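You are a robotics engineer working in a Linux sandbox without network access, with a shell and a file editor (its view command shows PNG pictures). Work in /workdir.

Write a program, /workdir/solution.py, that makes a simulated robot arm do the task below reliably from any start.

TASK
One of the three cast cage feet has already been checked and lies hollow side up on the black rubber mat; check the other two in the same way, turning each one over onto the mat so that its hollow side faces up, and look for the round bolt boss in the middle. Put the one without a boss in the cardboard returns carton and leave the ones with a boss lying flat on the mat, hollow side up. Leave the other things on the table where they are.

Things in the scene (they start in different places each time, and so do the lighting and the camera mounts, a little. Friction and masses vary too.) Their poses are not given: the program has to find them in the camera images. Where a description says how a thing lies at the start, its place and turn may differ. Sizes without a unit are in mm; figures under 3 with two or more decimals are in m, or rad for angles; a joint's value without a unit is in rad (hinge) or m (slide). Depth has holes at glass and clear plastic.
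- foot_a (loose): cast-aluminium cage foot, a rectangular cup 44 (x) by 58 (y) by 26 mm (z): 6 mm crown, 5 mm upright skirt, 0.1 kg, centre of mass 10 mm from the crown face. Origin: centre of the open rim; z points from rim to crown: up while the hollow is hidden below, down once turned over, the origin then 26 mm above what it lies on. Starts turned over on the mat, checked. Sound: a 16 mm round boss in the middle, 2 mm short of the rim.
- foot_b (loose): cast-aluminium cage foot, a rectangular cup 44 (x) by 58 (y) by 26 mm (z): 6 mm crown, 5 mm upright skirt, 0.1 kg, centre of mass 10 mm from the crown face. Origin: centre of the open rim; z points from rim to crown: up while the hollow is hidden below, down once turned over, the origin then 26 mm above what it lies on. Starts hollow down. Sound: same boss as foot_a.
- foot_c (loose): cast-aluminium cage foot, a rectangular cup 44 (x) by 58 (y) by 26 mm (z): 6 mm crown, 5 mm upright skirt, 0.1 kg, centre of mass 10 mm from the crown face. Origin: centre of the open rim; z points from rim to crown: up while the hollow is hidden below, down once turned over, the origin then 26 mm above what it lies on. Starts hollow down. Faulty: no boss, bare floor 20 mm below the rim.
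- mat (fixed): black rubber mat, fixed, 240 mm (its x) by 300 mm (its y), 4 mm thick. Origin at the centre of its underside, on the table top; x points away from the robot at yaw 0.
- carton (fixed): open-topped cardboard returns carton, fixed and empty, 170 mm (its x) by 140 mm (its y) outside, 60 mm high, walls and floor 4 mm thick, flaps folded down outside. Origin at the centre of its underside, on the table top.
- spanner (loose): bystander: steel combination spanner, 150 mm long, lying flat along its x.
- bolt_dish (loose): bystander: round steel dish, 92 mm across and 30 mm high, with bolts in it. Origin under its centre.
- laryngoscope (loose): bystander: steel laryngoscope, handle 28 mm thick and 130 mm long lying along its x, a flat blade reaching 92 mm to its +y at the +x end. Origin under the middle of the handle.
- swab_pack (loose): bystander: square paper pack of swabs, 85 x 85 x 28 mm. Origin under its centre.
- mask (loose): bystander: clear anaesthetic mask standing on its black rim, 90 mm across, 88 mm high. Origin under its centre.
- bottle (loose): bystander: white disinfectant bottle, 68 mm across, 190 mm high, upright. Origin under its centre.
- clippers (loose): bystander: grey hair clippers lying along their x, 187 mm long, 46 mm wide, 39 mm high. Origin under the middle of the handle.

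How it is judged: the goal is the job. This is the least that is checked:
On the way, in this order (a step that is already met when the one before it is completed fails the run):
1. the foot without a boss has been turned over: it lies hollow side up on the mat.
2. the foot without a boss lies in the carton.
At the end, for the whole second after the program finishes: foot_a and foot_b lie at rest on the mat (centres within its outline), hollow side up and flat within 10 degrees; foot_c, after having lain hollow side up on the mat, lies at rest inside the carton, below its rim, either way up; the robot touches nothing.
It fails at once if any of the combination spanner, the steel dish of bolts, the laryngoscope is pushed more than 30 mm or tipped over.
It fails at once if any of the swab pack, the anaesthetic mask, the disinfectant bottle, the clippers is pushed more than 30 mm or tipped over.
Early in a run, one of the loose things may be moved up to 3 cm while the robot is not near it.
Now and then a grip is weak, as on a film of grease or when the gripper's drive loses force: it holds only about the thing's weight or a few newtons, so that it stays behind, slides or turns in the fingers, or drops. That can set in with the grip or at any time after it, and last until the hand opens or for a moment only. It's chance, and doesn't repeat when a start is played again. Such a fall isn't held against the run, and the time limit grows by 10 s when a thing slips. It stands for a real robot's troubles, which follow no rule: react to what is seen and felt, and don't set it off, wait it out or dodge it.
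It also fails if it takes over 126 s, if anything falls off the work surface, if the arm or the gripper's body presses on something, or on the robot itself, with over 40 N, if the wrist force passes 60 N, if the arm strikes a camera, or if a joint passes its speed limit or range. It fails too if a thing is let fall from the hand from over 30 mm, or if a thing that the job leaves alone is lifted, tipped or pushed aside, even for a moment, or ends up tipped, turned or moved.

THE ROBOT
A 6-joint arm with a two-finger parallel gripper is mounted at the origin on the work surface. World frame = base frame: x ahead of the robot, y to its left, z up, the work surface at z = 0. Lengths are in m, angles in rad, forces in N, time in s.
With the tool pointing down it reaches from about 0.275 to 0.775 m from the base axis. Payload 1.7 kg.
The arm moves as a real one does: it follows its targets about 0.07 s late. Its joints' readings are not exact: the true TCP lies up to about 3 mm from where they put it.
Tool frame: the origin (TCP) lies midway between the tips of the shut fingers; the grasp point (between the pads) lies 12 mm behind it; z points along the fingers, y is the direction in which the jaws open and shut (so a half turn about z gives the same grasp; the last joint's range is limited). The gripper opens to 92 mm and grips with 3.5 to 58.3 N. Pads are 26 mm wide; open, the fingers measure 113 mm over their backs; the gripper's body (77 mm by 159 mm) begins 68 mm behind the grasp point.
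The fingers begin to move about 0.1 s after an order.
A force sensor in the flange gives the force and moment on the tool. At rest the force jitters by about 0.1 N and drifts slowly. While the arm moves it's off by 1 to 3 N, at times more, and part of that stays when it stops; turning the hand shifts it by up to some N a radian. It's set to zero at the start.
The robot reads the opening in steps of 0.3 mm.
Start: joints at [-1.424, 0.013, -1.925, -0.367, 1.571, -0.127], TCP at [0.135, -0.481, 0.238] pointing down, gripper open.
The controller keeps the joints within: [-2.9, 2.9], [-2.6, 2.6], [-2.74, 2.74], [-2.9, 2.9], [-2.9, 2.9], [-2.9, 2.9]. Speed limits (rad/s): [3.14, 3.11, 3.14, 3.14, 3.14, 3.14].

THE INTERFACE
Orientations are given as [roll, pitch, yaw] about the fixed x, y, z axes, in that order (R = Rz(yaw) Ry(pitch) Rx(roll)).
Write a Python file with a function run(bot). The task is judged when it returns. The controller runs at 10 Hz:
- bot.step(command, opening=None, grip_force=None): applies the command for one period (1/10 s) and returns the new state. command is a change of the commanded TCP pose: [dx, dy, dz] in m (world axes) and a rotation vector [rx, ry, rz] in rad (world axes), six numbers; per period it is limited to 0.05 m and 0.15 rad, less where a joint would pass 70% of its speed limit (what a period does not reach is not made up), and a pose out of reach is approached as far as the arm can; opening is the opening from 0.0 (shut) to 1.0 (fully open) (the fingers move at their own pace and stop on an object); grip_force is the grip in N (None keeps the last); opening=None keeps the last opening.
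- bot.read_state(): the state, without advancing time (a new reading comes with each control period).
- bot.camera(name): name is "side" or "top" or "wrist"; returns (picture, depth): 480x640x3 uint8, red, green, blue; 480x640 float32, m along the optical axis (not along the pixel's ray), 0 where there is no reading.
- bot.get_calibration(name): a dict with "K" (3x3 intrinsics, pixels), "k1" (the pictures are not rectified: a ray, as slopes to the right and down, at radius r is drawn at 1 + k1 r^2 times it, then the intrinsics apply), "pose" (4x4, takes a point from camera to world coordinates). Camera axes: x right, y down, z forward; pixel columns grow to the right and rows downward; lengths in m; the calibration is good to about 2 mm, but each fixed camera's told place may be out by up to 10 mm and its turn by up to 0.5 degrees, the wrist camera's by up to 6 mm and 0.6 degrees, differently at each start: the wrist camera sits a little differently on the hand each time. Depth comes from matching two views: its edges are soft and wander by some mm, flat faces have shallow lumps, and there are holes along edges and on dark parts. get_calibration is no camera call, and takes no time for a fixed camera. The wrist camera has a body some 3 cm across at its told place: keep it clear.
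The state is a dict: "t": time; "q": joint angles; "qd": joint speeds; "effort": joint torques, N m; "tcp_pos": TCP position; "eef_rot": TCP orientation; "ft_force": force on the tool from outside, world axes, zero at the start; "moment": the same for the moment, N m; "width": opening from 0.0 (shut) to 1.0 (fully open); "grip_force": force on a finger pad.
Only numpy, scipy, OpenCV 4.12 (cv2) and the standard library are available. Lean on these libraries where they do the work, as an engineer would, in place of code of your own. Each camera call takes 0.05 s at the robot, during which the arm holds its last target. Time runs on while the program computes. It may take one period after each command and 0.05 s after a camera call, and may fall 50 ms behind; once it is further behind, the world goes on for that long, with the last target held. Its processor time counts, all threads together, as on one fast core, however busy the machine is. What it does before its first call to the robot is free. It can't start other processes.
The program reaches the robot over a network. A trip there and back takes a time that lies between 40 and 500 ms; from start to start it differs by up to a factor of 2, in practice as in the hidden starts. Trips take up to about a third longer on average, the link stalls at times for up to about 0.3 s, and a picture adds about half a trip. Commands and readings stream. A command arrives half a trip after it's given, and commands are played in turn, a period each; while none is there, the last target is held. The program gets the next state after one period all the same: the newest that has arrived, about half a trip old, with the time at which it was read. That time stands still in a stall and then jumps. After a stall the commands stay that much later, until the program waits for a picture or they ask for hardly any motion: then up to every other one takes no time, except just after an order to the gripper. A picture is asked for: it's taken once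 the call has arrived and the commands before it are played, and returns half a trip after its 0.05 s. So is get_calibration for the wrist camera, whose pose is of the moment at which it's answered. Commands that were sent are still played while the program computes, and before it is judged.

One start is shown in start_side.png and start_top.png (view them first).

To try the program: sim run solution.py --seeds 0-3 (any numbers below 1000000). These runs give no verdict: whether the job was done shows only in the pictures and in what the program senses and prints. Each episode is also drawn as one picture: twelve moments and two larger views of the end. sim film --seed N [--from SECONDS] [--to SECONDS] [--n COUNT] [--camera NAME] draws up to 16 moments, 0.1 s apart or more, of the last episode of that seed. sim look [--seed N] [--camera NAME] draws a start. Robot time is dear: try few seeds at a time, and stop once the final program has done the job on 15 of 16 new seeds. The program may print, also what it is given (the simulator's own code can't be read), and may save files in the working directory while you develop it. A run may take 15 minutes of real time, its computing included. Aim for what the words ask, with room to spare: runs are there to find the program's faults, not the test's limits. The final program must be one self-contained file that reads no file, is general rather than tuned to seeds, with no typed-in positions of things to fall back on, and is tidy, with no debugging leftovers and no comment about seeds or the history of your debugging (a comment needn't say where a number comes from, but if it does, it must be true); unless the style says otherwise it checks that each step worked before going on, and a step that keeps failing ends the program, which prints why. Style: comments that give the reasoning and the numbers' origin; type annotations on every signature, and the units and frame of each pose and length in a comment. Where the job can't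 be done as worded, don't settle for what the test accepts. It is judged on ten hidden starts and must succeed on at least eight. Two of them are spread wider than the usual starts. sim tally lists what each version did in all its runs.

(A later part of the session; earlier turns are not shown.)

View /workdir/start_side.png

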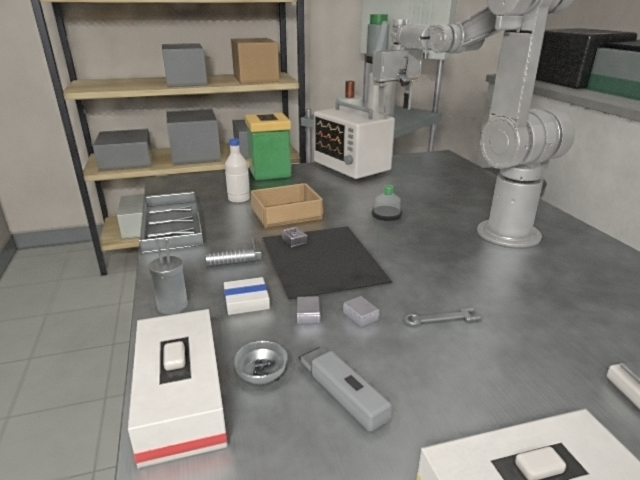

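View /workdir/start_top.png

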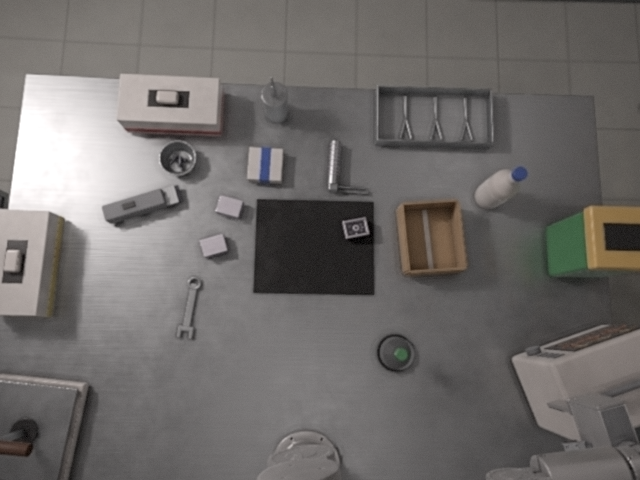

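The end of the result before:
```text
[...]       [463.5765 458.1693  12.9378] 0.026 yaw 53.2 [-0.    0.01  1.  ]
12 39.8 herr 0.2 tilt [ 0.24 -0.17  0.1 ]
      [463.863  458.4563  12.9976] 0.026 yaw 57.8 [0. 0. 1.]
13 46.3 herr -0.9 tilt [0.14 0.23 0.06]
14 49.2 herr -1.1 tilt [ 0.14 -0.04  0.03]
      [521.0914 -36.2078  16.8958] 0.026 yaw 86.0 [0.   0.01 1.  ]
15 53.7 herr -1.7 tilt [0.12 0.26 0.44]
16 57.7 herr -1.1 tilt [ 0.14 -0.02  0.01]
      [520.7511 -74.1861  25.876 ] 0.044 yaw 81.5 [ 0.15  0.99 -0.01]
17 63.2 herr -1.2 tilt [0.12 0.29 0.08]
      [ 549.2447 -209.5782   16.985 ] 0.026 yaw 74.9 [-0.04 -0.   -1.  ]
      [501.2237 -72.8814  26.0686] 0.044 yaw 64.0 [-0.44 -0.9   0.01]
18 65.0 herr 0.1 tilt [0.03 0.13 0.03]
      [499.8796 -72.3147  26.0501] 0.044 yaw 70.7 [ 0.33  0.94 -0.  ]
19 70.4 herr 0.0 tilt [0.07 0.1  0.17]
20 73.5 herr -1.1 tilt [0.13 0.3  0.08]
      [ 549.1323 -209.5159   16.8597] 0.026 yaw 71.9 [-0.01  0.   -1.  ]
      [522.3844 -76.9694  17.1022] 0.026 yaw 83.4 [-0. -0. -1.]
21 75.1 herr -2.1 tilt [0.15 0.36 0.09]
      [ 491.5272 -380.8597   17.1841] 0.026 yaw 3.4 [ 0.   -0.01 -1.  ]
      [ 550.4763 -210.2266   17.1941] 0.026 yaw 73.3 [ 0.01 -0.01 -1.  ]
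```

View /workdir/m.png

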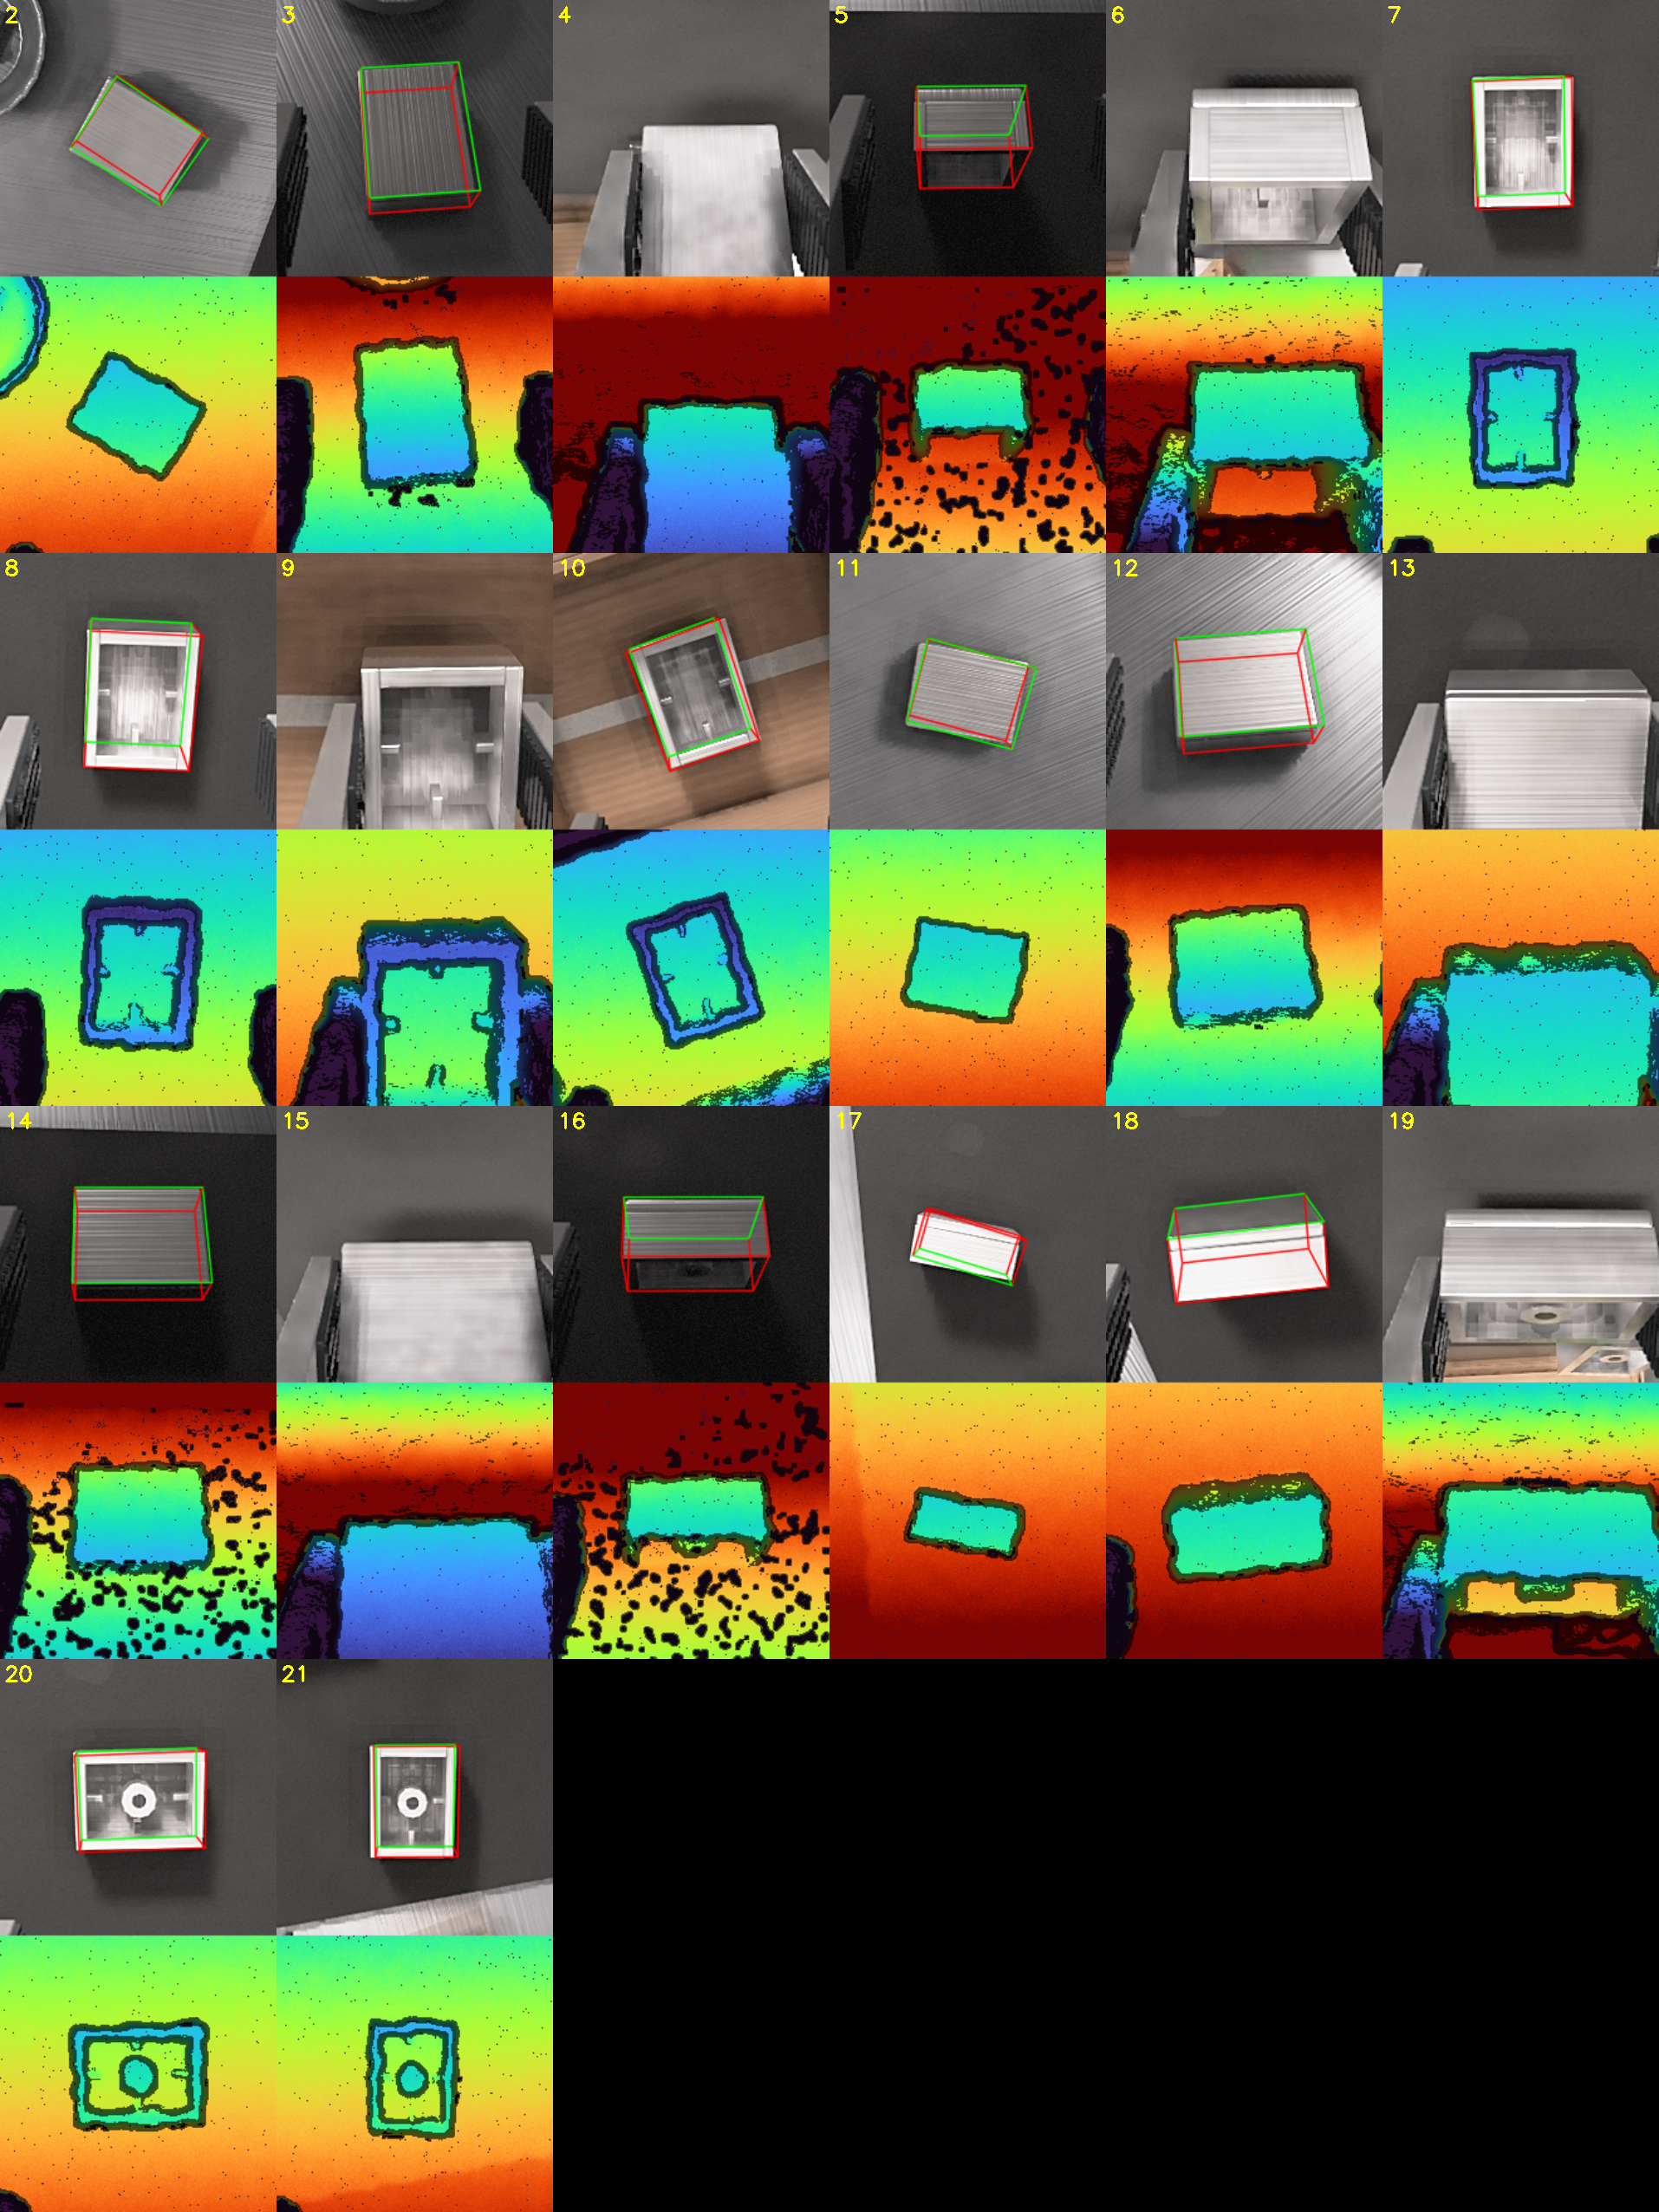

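```bash
cd /workdir; cat > tr.py <<'E'
import pickle,sys,numpy as np,cv2
from scipy.spatial.transform import Rotation as Ro
np.set_printoptions(precision=1,suppress=True,linewidth=170)
s0,cal,pics,steps=pickle.load(open(sys.argv[1],'rb'))
pos=s0['tcp_pos']+np.cumsum([s[0][:3] for s in steps],0)
R=Ro.from_euler('xyz',s0['eef_rot']);Rs=[]
for s in steps:R=Ro.from_rotvec(s[0][3:])*R;Rs.append(R)
if len(sys.argv)==2:
  for i,p in enumerate(pics[2:]):
    s=p[3];k=p[4]-1;print(i+2,round(s['t'],2),round(steps[k][2]['t'],2),(s['tcp_pos']-pos[k])*1e3,np.degrees((Ro.from_euler('xyz',s['eef_rot'])*Rs[k].inv()).as_rotvec()),s['qd']*1e3)
  F=np.array([s[2]['ft_force'] for s in steps]);T=np.array([s[2]['t'] for s in steps])
  for k in range(3,len(F)):
    if np.linalg.norm(F[k]-F[k-2])>4.5: print('%.1f'%T[k],F[k]-F[k-2],steps[k][2]['tcp_pos']*1e3,round(steps[k][2]['width']*92,1))
else:
  for k,s in enumerate(steps):
    r=s[2]
    if float(sys.argv[2])<r['t']<float(sys.argv[3]):print('%.2f'%r['t'],pos[k]*1e3,r['tcp_pos']*1e3,r['ft_force'],'%.1f %.1f %.1f'%(s[1]*92,r['width']*92,r['grip_force']))
E
python3 tr.py d/r3118607.pkl; python3 tr.py d/r3118607.pkl 8 15.5;  python3 tr.py d/r3118607.pkl 53.5 61.5
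```

```text
2 5.53 4.88 [ 0.6 -0.6  1.7] [ 0.  -0.2 -0.1] [ 5.2  1.   1.3 -3.  -0.6 -0.4]
3 8.07 7.42 [-0.4  0.6  0.2] [0.1 0.  0.1] [-9.  -6.1  2.8 -0.1  0.8 -0.4]
4 12.76 12.03 [ 0.1 -0.   0.8] [ 0.1 -0.1  0. ] [ 0.8  6.3  2.4  1.8  1.  -0.9]
5 16.78 16.16 [0.6 0.3 1.4] [ 0.  -0.1  0.1] [-10.1   8.4   1.    4.    1.   -3.6]
6 21.14 20.61 [0.5 0.3 1.9] [ 0.1 -0.2  0. ] [ 0.7 13.2  4.4  2.4 -3.   0.1]
7 24.48 23.64 [ 0.  -0.9  0.7] [ 0.1 -0.  -0.1] [1.4 1.1 1.7 1.  1.8 0.4]
8 25.78 25.23 [-0.6  1.2 -1.3] [0.1 0.2 0.1] [-1.4  0.3  0.3 -1.4  1.5 -0.3]
9 31.01 30.15 [ 0.3 -0.1  0.5] [ 0.1 -0.   0. ] [-0.7  0.2 -1.  -1.3  1.  -0.1]
10 33.67 33.09 [ 0.2 -0.5  1.6] [-0.  -0.1  0. ] [ 2.2  7.9 -0.3  1.7 -3.1  4.4]
11 37.58 36.86 [ 0.8 -0.7  1.1] [ 0.  -0.  -0.1] [ 4.5 -1.   0.5 -1.6  0.4  1. ]
12 39.76 39.14 [-0.9 -0.3 -1. ] [-0.   0.2  0. ] [-4.7 -2.4  2.  -3.  -0.1  1.4]
13 46.31 45.56 [-0.5  0.  -0.6] [0.1 0.1 0. ] [-2.   0.9  2.8  4.4  0.2 -3. ]
14 49.22 48.62 [ 0.8 -0.5  1.6] [-0.  -0.1 -0. ] [ 2.  12.  -0.7  1.4  0.4 -3.1]
15 53.71 53.05 [0.1 0.2 1.3] [ 0.1 -0.1  0. ] [ 2.8 13.8  6.1  2.8 -3.7  1.4]
16 57.68 56.99 [ 0.4 -1.   1.2] [-0.  -0.1 -0.1] [-1.   7.6  2.   0.2  3.  -1. ]
17 63.16 62.43 [-0.1 -0.5  0.5] [ 0.1 -0.  -0. ] [-0.8  3.5  1.1  1.9  1.1 -3.3]
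18 64.96 64.3 [ 0.3 -0.5  0.6] [ 0.1 -0.  -0. ] [ 6.1 -2.3 -8.1 -3.5  1.   1.1]
19 70.36 69.86 [-0.2  0.1  1. ] [ 0.1 -0.   0. ] [ 0.2  0.8  9.6 -3.8 -3.6 -2.3]
20 73.46 72.84 [ 0.1 -0.   0.4] [ 0.1 -0.   0. ] [ 1.  -0.2  0.2  2.5  0.5  0.5]
21 75.13 74.38 [0.2 0.3 1.3] [ 0.  -0.1  0. ] [ 2.  11.7  0.3  0.4  1.5 -0.7]
11.7 [1.  0.2 4.6] [578.3  13.   80.5] 43.9
35.0 [-0.1 -4.2 -2.3] [ 486.8 -265.1  155.2] 92.0
60.7 [ 3.4 -1.9  5.2] [515.2 -78.9  50.8] 50.0
61.2 [ 0.4 -0.8  5.8] [509.2 -79.8  52.2] 0.6
61.4 [4.  0.8 8. ] [509.5 -80.8  52.4] 38.1
61.5 [ 3.   0.8 16.7] [512.3 -81.4  54.9] 64.6
61.5 [ -5.3  -0.5 -14. ] [510.  -81.   56.2] 79.8
61.6 [ -3.7  -0.8 -20.9] [506.7 -80.6  62.3] 81.5
8.23 [555.3  93.   86.7] [554.7  92.3  84.3] [ -7.5 -11.8  -5.4] 68.0 67.9 0.0
8.33 [556.8  95.3  81.7] [554.8  92.2  84.4] [ -7.6 -12.4  -5.6] 68.0 67.9 0.0
8.44 [559.2  99.   73.4] [554.8  92.1  84.4] [ -8.1 -11.7  -5.5] 68.0 67.9 0.0
8.55 [562.1 103.5  63.4] [554.9  92.1  84.4] [ -8.  -11.8  -5.7] 68.0 67.9 0.0
8.61 [565.  108.   53.4] [554.9  92.1  84.4] [ -7.8 -12.   -5.5] 68.0 67.9 0.0
8.69 [567.6 112.6  43.4] [555.3  91.9  85.7] [ -7.9 -11.9  -5.8] 68.0 67.9 0.0
8.84 [569.9 117.3  33.4] [558.6  92.3  86.2] [ -8.  -12.3  -5.2] 68.0 67.9 0.0
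8.95 [571.5 121.2  25. ] [561.3  96.6  76.5] [ -9.  -13.   -5.6] 68.0 67.9 0.0
9.04 [572.4 123.6  19.9] [563.3 101.1  65.7] [ -7.9 -12.4  -5.1] 68.0 67.9 0.0
9.14 [572.6 124.4  18.2] [566.  105.7  55.2] [ -6.9 -12.2  -5. ] 68.0 67.9 0.0
9.24 [572.6 124.4  18.2] [568.9 110.2  45.5] [ -7.4 -12.2  -5.8] 0.0 67.9 0.0
9.36 [572.6 124.4  18.2] [571.6 115.6  34.2] [ -7.  -11.7  -5.8] 0.0 67.9 0.0
9.45 [572.6 124.4  18.2] [572.7 119.4  26.3] [ -7.1 -12.3  -5.4] 0.0 67.9 0.0
9.55 [572.6 124.4  18.2] [572.9 122.2  20.5] [ -7.3 -12.2  -5.9] 0.0 67.9 0.0
9.57 [572.6 124.4  18.2] [572.8 122.7  19.6] [ -7.4 -12.3  -5.9] 0.0 67.9 0.0
9.68 [572.6 124.4  18.2] [572.8 123.6  18.6] [ -7.7 -13.1  -5.3] 0.0 67.9 0.0
9.85 [572.6 124.4  18.2] [572.8 123.9  18.7] [ -7.5 -13.2  -4.9] 0.0 43.9 16.0
9.95 [572.6 124.4  21.7] [572.8 123.9  18.7] [ -7.4 -13.4  -4.9] 0.0 43.9 16.0
10.05 [572.6 124.4  32.1] [572.8 124.   18.7] [ -7.4 -13.4  -5.5] 0.0 43.9 16.0
10.13 [572.6 124.4  49.2] [572.8 124.   18.7] [ -6.7 -13.4  -5.5] 0.0 43.9 8.7
10.22 [572.7 122.1  66.1] [572.8 124.1  18.7] [ -7.1 -13.4  -5.2] 0.0 43.9 6.4
10.32 [573.  115.7  75.8] [572.8 124.1  18.7] [ -7.1 -13.6  -5.2] 0.0 43.9 6.3
10.42 [573.4 105.   78.4] [573.1 124.2  20.3] [ -7.4 -12.2  -6.1] 0.0 43.9 6.3
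10.49 [573.9  92.2  77.7] [572.6 124.2  24.7] [ -7.4 -13.   -7.6] 0.0 43.9 16.0
10.57 [574.4  79.4  77.1] [572.2 124.3  35.2] [ -7.7 -12.6  -6.9] 0.0 43.9 16.0
10.73 [574.9  66.5  76.7] [572.6 121.6  62.6] [ -7.3 -12.9  -6.3] 0.0 43.9 16.0
10.86 [575.5  53.5  76.4] [572.4 113.1  75. ] [ -8.2 -13.4  -5.8] 0.0 43.9 16.0
10.94 [576.1  40.5  76.3] [572.  104.4  77.2] [ -7.3 -13.9  -5.7] 0.0 43.9 16.0
11.05 [576.7  27.4  76.3] [573.2  90.8  77.7] [ -6.4 -13.7  -4.5] 0.0 43.9 16.0
11.15 [577.4  14.4  76.4] [573.9  78.   77.3] [ -8.3 -14.5  -4.7] 0.0 43.9 16.0
11.25 [578.2   1.4  76.7] [574.4  65.   76.7] [ -7.7 -14.6  -2.7] 0.0 43.9 16.0
11.34 [579.  -11.6  77.2] [574.9  53.2  76.4] [ -8.  -14.9  -2.6] 0.0 43.9 16.0
11.45 [579.8 -24.5  77.7] [575.7  39.   76.8] [ -7.7 -16.3  -2.9] 0.0 43.9 16.0
11.55 [580.7 -37.4  78.5] [577.3  26.   79.5] [ -7.7 -15.8  -0.5] 0.0 43.9 16.0
11.65 [581.5 -48.   79.1] [578.3  13.   80.5] [ -6.7 -16.1   1.7] 0.0 43.9 16.0
11.75 [582.  -54.4  79.6] [578.9   0.   80.5] [ -6.9 -17.1   1.7] 0.0 43.9 16.0
11.83 [582.2 -56.5  79.8] [579.5 -10.7  80.8] [ -7.7 -16.4   1.9] 0.0 43.9 16.0
11.93 [582.2 -56.5  79.8] [580.4 -23.6  81.4] [ -5.5 -16.4   3.2] 0.0 43.9 16.0
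12.03 [582.2 -56.5  79.8] [581.2 -35.2  82. ] [ -6.6 -16.1   3.3] 0.0 43.9 16.0
12.83 [582.2 -56.4  78.3] [582.2 -56.5  80.4] [ -6.2 -14.6   5.4] 0.0 43.9 16.0
12.93 [582.2 -56.3  74. ] [582.2 -56.5  80.4] [ -6.4 -14.4   5.2] 0.0 43.9 16.0
13.03 [582.2 -56.   66.7] [582.2 -56.5  80.3] [ -6.1 -14.6   5.3] 0.0 43.9 16.0
13.15 [582.2 -55.7  58. ] [582.2 -56.5  80.3] [ -5.8 -14.8   5.4] 0.0 43.9 16.0
13.25 [582.3 -55.3  49.3] [581.8 -56.6  78.7] [ -6.7 -14.9   5.2] 0.0 43.9 16.0
13.37 [582.3 -55.   40.6] [582.2 -56.6  74.2] [ -6.4 -14.6   5.6] 0.0 43.9 16.0
13.47 [582.3 -54.7  33.3] [582.2 -56.6  66.6] [ -6.9 -14.6   5.7] 0.0 43.9 16.0
13.57 [582.3 -54.5  29. ] [581.5 -56.6  57.6] [ -6.8 -14.8   4.4] 0.0 43.9 16.0
13.62 [582.4 -54.5  27.5] [581.1 -56.6  54.8] [ -6.9 -15.3   4.5] 0.0 43.9 16.0
13.74 [582.4 -54.5  27.5] [582.9 -55.9  48.7] [ -6.5 -14.8   6. ] 0.0 43.9 16.0
13.84 [582.4 -54.5  27.5] [582.4 -55.4  39.1] [ -6.9 -15.2   5.3] 68.0 43.9 16.0
13.94 [582.4 -54.5  27.5] [581.7 -55.1  31.3] [ -7.4 -14.8   4.8] 68.0 43.9 16.0
14.06 [582.4 -54.5  27.5] [581.8 -54.8  27.5] [ -6.6 -14.4   5.1] 68.0 43.9 16.0
14.16 [582.4 -54.5  33. ] [582.3 -54.8  27.5] [ -6.3 -14.8   5.3] 68.0 43.9 16.0
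14.26 [582.4 -54.5  49.6] [582.3 -54.8  27.6] [ -6.6 -14.9   5.3] 68.0 43.9 16.0
14.36 [582.3 -54.8  72.2] [582.3 -54.8  27.6] [ -6.7 -15.    5.9] 68.0 59.9 0.0
14.45 [582.2 -55.9  89.8] [582.3 -54.7  27.6] [ -6.7 -15.1   6.2] 68.0 66.8 0.0
14.54 [582.  -57.8  96.2] [582.5 -54.7  28.2] [ -6.6 -15.2   5.6] 68.0 67.9 0.0
14.64 [581.8 -60.   96.3] [582.4 -54.7  34.7] [ -6.5 -15.4   4. ] 68.0 67.9 0.0
14.76 [581.6 -62.2  95.7] [583.4 -53.9  54.6] [ -6.4 -15.    5.3] 68.0 67.9 0.0
14.85 [581.4 -64.3  95.2] [583.8 -51.6  73.9] [ -7.1 -14.4   4.7] 68.0 67.9 0.0
14.94 [581.2 -66.4  94.9] [585.  -51.5  91.6] [ -6.9 -15.4   6.8] 68.0 67.9 0.0
15.04 [581.  -68.4  94.7] [584.7 -53.2  99.1] [ -7.4 -15.4   5.2] 68.0 67.9 0.0
15.07 [580.8 -70.5  94.7] [584.6 -53.8  99.3] [ -6.7 -14.9   5.5] 68.0 67.9 0.0
15.16 [580.6 -72.5  94.9] [583.5 -56.3  97.8] [ -7.2 -15.5   3.6] 68.0 67.9 0.0
15.28 [580.3 -74.6  95.2] [582.6 -59.2  96. ] [ -6.2 -16.3   2.5] 68.0 67.9 0.0
15.46 [580.1 -76.7  95.6] [583.2 -63.4  96.5] [ -6.2 -15.8   2.2] 68.0 67.9 0.0
53.81 [522.2 -76.5  53.7] [522.3 -76.3  55.8] [ -7.1 -14.5   4.5] 0.0 58.0 16.0
53.88 [522.2 -76.7  50. ] [522.3 -76.3  55.6] [ -6.7 -14.6   4.8] 0.0 58.0 16.0
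54.02 [522.2 -76.9  43.9] [522.3 -76.3  55.5] [ -7.1 -14.7   4.9] 0.0 58.0 16.0
54.09 [522.1 -77.1  36.6] [522.3 -76.3  55.4] [ -6.7 -14.7   5. ] 0.0 58.0 16.0
54.19 [522.1 -77.3  29.3] [522.2 -76.3  55.1] [ -7.1 -14.7   5.3] 0.0 58.0 16.0
54.34 [522.1 -77.5  23.2] [522.2 -76.3  51.4] [ -7.1 -14.5   5.2] 0.0 58.0 16.0
54.44 [522.1 -77.6  19.6] [522.4 -76.3  45.9] [ -6.1 -14.    5.2] 0.0 58.0 16.0
54.52 [522.  -77.7  18.4] [522.2 -76.3  40.1] [ -7.4 -13.9   4.5] 0.0 58.0 16.0
54.62 [522.  -77.7  18.4] [521.9 -76.8  32.1] [ -6.2 -15.1   5.1] 0.0 58.0 16.0
54.72 [522.  -77.7  18.4] [521.6 -77.3  25.2] [ -7.2 -14.1   5.1] 82.0 58.0 16.0
54.84 [522.  -77.7  18.4] [521.6 -77.8  19.6] [ -6.5 -14.8   4.3] 82.0 58.0 16.0
54.94 [522.  -77.7  18.4] [521.8 -77.9  18.4] [ -7.5 -14.1   5.7] 82.0 58.0 10.2
55.02 [522.  -77.7  23.8] [522.  -77.9  18.5] [ -7.6 -14.6   5.5] 82.0 58.0 8.9
55.12 [522.  -77.7  40.2] [522.  -77.9  18.5] [ -7.4 -14.3   5.4] 82.0 58.0 8.8
55.25 [522.  -78.   62.5] [522.1 -77.9  18.6] [ -6.8 -14.3   6. ] 82.0 77.3 0.0
55.35 [521.8 -79.   79.6] [522.1 -77.9  18.6] [ -7.1 -14.3   5.9] 82.0 81.5 0.0
55.42 [521.6 -80.7  85.5] [522.3 -77.9  19.7] [ -7.  -14.7   5.7] 82.0 81.7 0.0
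55.52 [521.3 -82.7  85.4] [522.1 -77.9  26.6] [ -6.2 -15.2   5.1] 82.0 82.0 0.0
55.58 [521.  -84.6  84.8] [522.6 -77.8  37.5] [ -6.8 -14.6   5.1] 82.0 82.0 0.0
55.68 [520.7 -86.5  84.4] [522.9 -77.7  56.8] [ -7.1 -14.9   5. ] 82.0 82.0 0.0
55.82 [520.5 -88.3  84. ] [524.5 -78.4  82.2] [ -6.9 -13.7   6.3] 82.0 82.0 0.0
55.95 [520.2 -90.1  83.9] [523.8 -80.9  88.1] [ -7.1 -15.6   5.2] 82.0 82.0 0.0
56.05 [519.9 -91.9  83.9] [522.3 -83.3  85.9] [ -7.1 -16.    4.1] 82.0 82.0 0.0
56.15 [519.6 -93.7  84. ] [521.6 -85.4  84.7] [ -7.5 -16.9   3. ] 82.0 82.0 0.0
56.23 [519.4 -95.6  84.3] [521.5 -86.9  84.6] [ -7.5 -16.6   2.1] 82.0 82.0 0.0
56.25 [519.1 -97.5  84.8] [521.6 -87.4  84.7] [ -6.5 -16.4   1.4] 82.0 82.0 0.0
56.35 [518.8 -99.4  85.4] [522.3 -89.5  85.5] [ -6.  -15.5   0.3] 82.0 82.0 0.0
56.48 [ 518.5 -101.4   86.1] [520.5 -91.7  84.3] [ -6.7 -17.    0.6] 82.0 82.0 0.0
56.63 [ 518.2 -103.1   86.8] [519.3 -94.2  83.9] [ -7.1 -14.7  -2.2] 82.0 82.0 0.0
56.73 [ 518.1 -104.2   87.2] [519.6 -96.4  85.8] [ -6.5 -16.7  -1.8] 82.0 82.0 0.0
56.85 [ 518.  -104.6   87.4] [520.  -98.6  88.3] [ -6.5 -15.6  -3.2] 82.0 82.0 0.0
56.90 [ 518.  -104.6   87.4] [519.8 -99.4  88.6] [ -6.  -14.5  -2.6] 82.0 82.0 0.0
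56.99 [ 518.  -104.6   87.4] [ 519.3 -101.3   89. ] [ -7.8 -14.2  -3.6] 82.0 82.0 0.0
57.82 [ 518.1 -103.9   85.8] [ 518.3 -105.5   88.3] [ -6.3 -13.3  -5.3] 82.0 82.0 0.0
57.97 [ 518.2 -102.    80.7] [ 518.2 -105.5   88.2] [ -6.2 -13.1  -5.6] 82.0 82.0 0.0
58.06 [518.3 -98.8  72.2] [ 518.2 -105.4   88.1] [ -6.4 -13.1  -5.5] 82.0 82.0 0.0
58.17 [518.5 -95.   62.1] [ 518.2 -105.4   88.1] [ -6.2 -13.5  -5. ] 82.0 82.0 0.0
58.27 [518.7 -91.1  51.9] [ 517.7 -105.    87. ] [ -7.1 -13.1  -5. ] 82.0 82.0 0.0
58.38 [519.1 -87.   41.9] [ 518.1 -104.4   84.4] [ -6.3 -13.1  -4.5] 82.0 82.0 0.0
58.48 [519.5 -82.6  32. ] [ 518.6 -101.7   77.8] [ -6.5 -13.6  -4.6] 82.0 82.0 0.0
58.58 [520.1 -78.7  23.8] [518.3 -97.6  67.8] [ -6.8 -13.1  -5. ] 82.0 82.0 0.0
58.67 [520.4 -76.3  19. ] [518.1 -93.4  57. ] [ -6.9 -12.9  -5. ] 82.0 82.0 0.0
58.77 [520.6 -75.5  17.3] [518.3 -89.4  46.7] [ -6.8 -13.6  -4.9] 82.0 82.0 0.0
58.88 [520.6 -75.5  17.3] [518.8 -84.8  36. ] [ -5.9 -13.9  -5.6] 0.0 82.0 0.0
58.93 [520.6 -75.5  17.3] [518.9 -82.6  31.1] [ -6.1 -13.1  -5.9] 0.0 82.0 0.0
59.03 [520.6 -75.5  17.3] [519.1 -78.6  22.8] [ -6.4 -13.2  -5.6] 0.0 82.0 0.0
59.17 [520.6 -75.5  17.3] [519.5 -75.7  17.3] [ -6.5 -13.3  -5.7] 0.0 82.0 0.0
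59.23 [520.6 -75.5  17.3] [520.  -75.5  17.1] [ -6.5 -13.3  -5.7] 0.0 82.0 0.0
59.37 [520.6 -75.5  17.3] [520.2 -75.6  17.2] [ -6.6 -12.7  -5.5] 0.0 65.5 0.0
59.48 [520.6 -75.5  17.3] [520.2 -75.6  17.2] [ -6.8 -12.7  -5.1] 0.0 58.0 15.9
59.58 [520.6 -75.5  20.9] [520.3 -75.6  17.3] [ -6.6 -13.4  -5.7] 0.0 58.0 9.4
59.65 [520.5 -75.5  30.1] [520.3 -75.6  17.3] [ -6.7 -13.2  -5.2] 0.0 58.0 5.4
59.73 [520.1 -75.7  41.4] [520.3 -75.6  17.3] [ -6.7 -12.8  -5.3] 0.0 58.0 5.2
59.82 [519.2 -76.   48.8] [520.3 -75.6  17.3] [ -7.  -13.   -5.5] 0.0 58.0 5.2
59.96 [517.9 -76.5  50.4] [520.5 -75.7  17.9] [ -6.6 -13.6  -6.2] 0.0 58.0 5.2
60.07 [516.5 -77.2  49.7] [520.5 -75.6  23.4] [ -5.7 -13.9  -7.6] 0.0 58.0 5.2
60.16 [515.1 -78.   49.1] [520.6 -76.2  33.3] [ -5.8 -13.6  -6.8] 0.0 58.0 5.2
60.26 [513.6 -78.8  48.8] [520.1 -76.9  44.5] [ -6.1 -12.9  -5.5] 0.0 58.0 5.2
60.37 [512.1 -79.6  48.5] [519.6 -77.8  51.6] [ -6.2 -14.2  -4.8] 0.0 57.7 5.2
60.43 [510.7 -80.5  48.4] [518.7 -77.9  52.4] [ -5.9 -14.7  -4.1] 0.0 57.2 5.2
60.53 [509.2 -81.3  48.5] [516.9 -78.   51.4] [ -4.9 -15.9  -2.4] 0.0 56.9 5.2
60.67 [507.7 -82.2  48.8] [515.2 -78.9  50.8] [ -2.5 -16.6   1.1] 0.0 50.0 0.9
60.73 [507.7 -82.2  48.8] [515.6 -80.1  51.9] [ -4.9 -16.    0.1] 82.0 16.6 0.6
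60.83 [507.7 -82.2  48.8] [513.  -80.4  50.9] [ -6.2 -16.   -0.3] 82.0 1.9 0.1
60.93 [507.7 -82.2  48.8] [511.4 -81.1  52.1] [ -5.7 -15.7   1.2] 82.0 0.6 0.0
61.04 [507.7 -82.2  52.9] [510.4 -82.1  53.2] [ -7.  -16.8   1.4] 82.0 0.6 0.0
61.17 [507.7 -82.2  65.4] [509.2 -79.8  52.2] [ -5.4 -16.5   7. ] 82.0 0.6 2.4
61.27 [507.7 -82.2  82.1] [509.2 -80.6  52.3] [ -5.8 -16.5   5.1] 82.0 19.1 1.8
61.35 [507.7 -82.2  94.6] [509.5 -80.8  52.4] [ -1.4 -15.7  15. ] 82.0 38.1 6.4
61.45 [507.7 -82.2  98.8] [512.3 -81.4  54.9] [ -2.8 -15.6  21.9] 82.0 64.6 8.9
```

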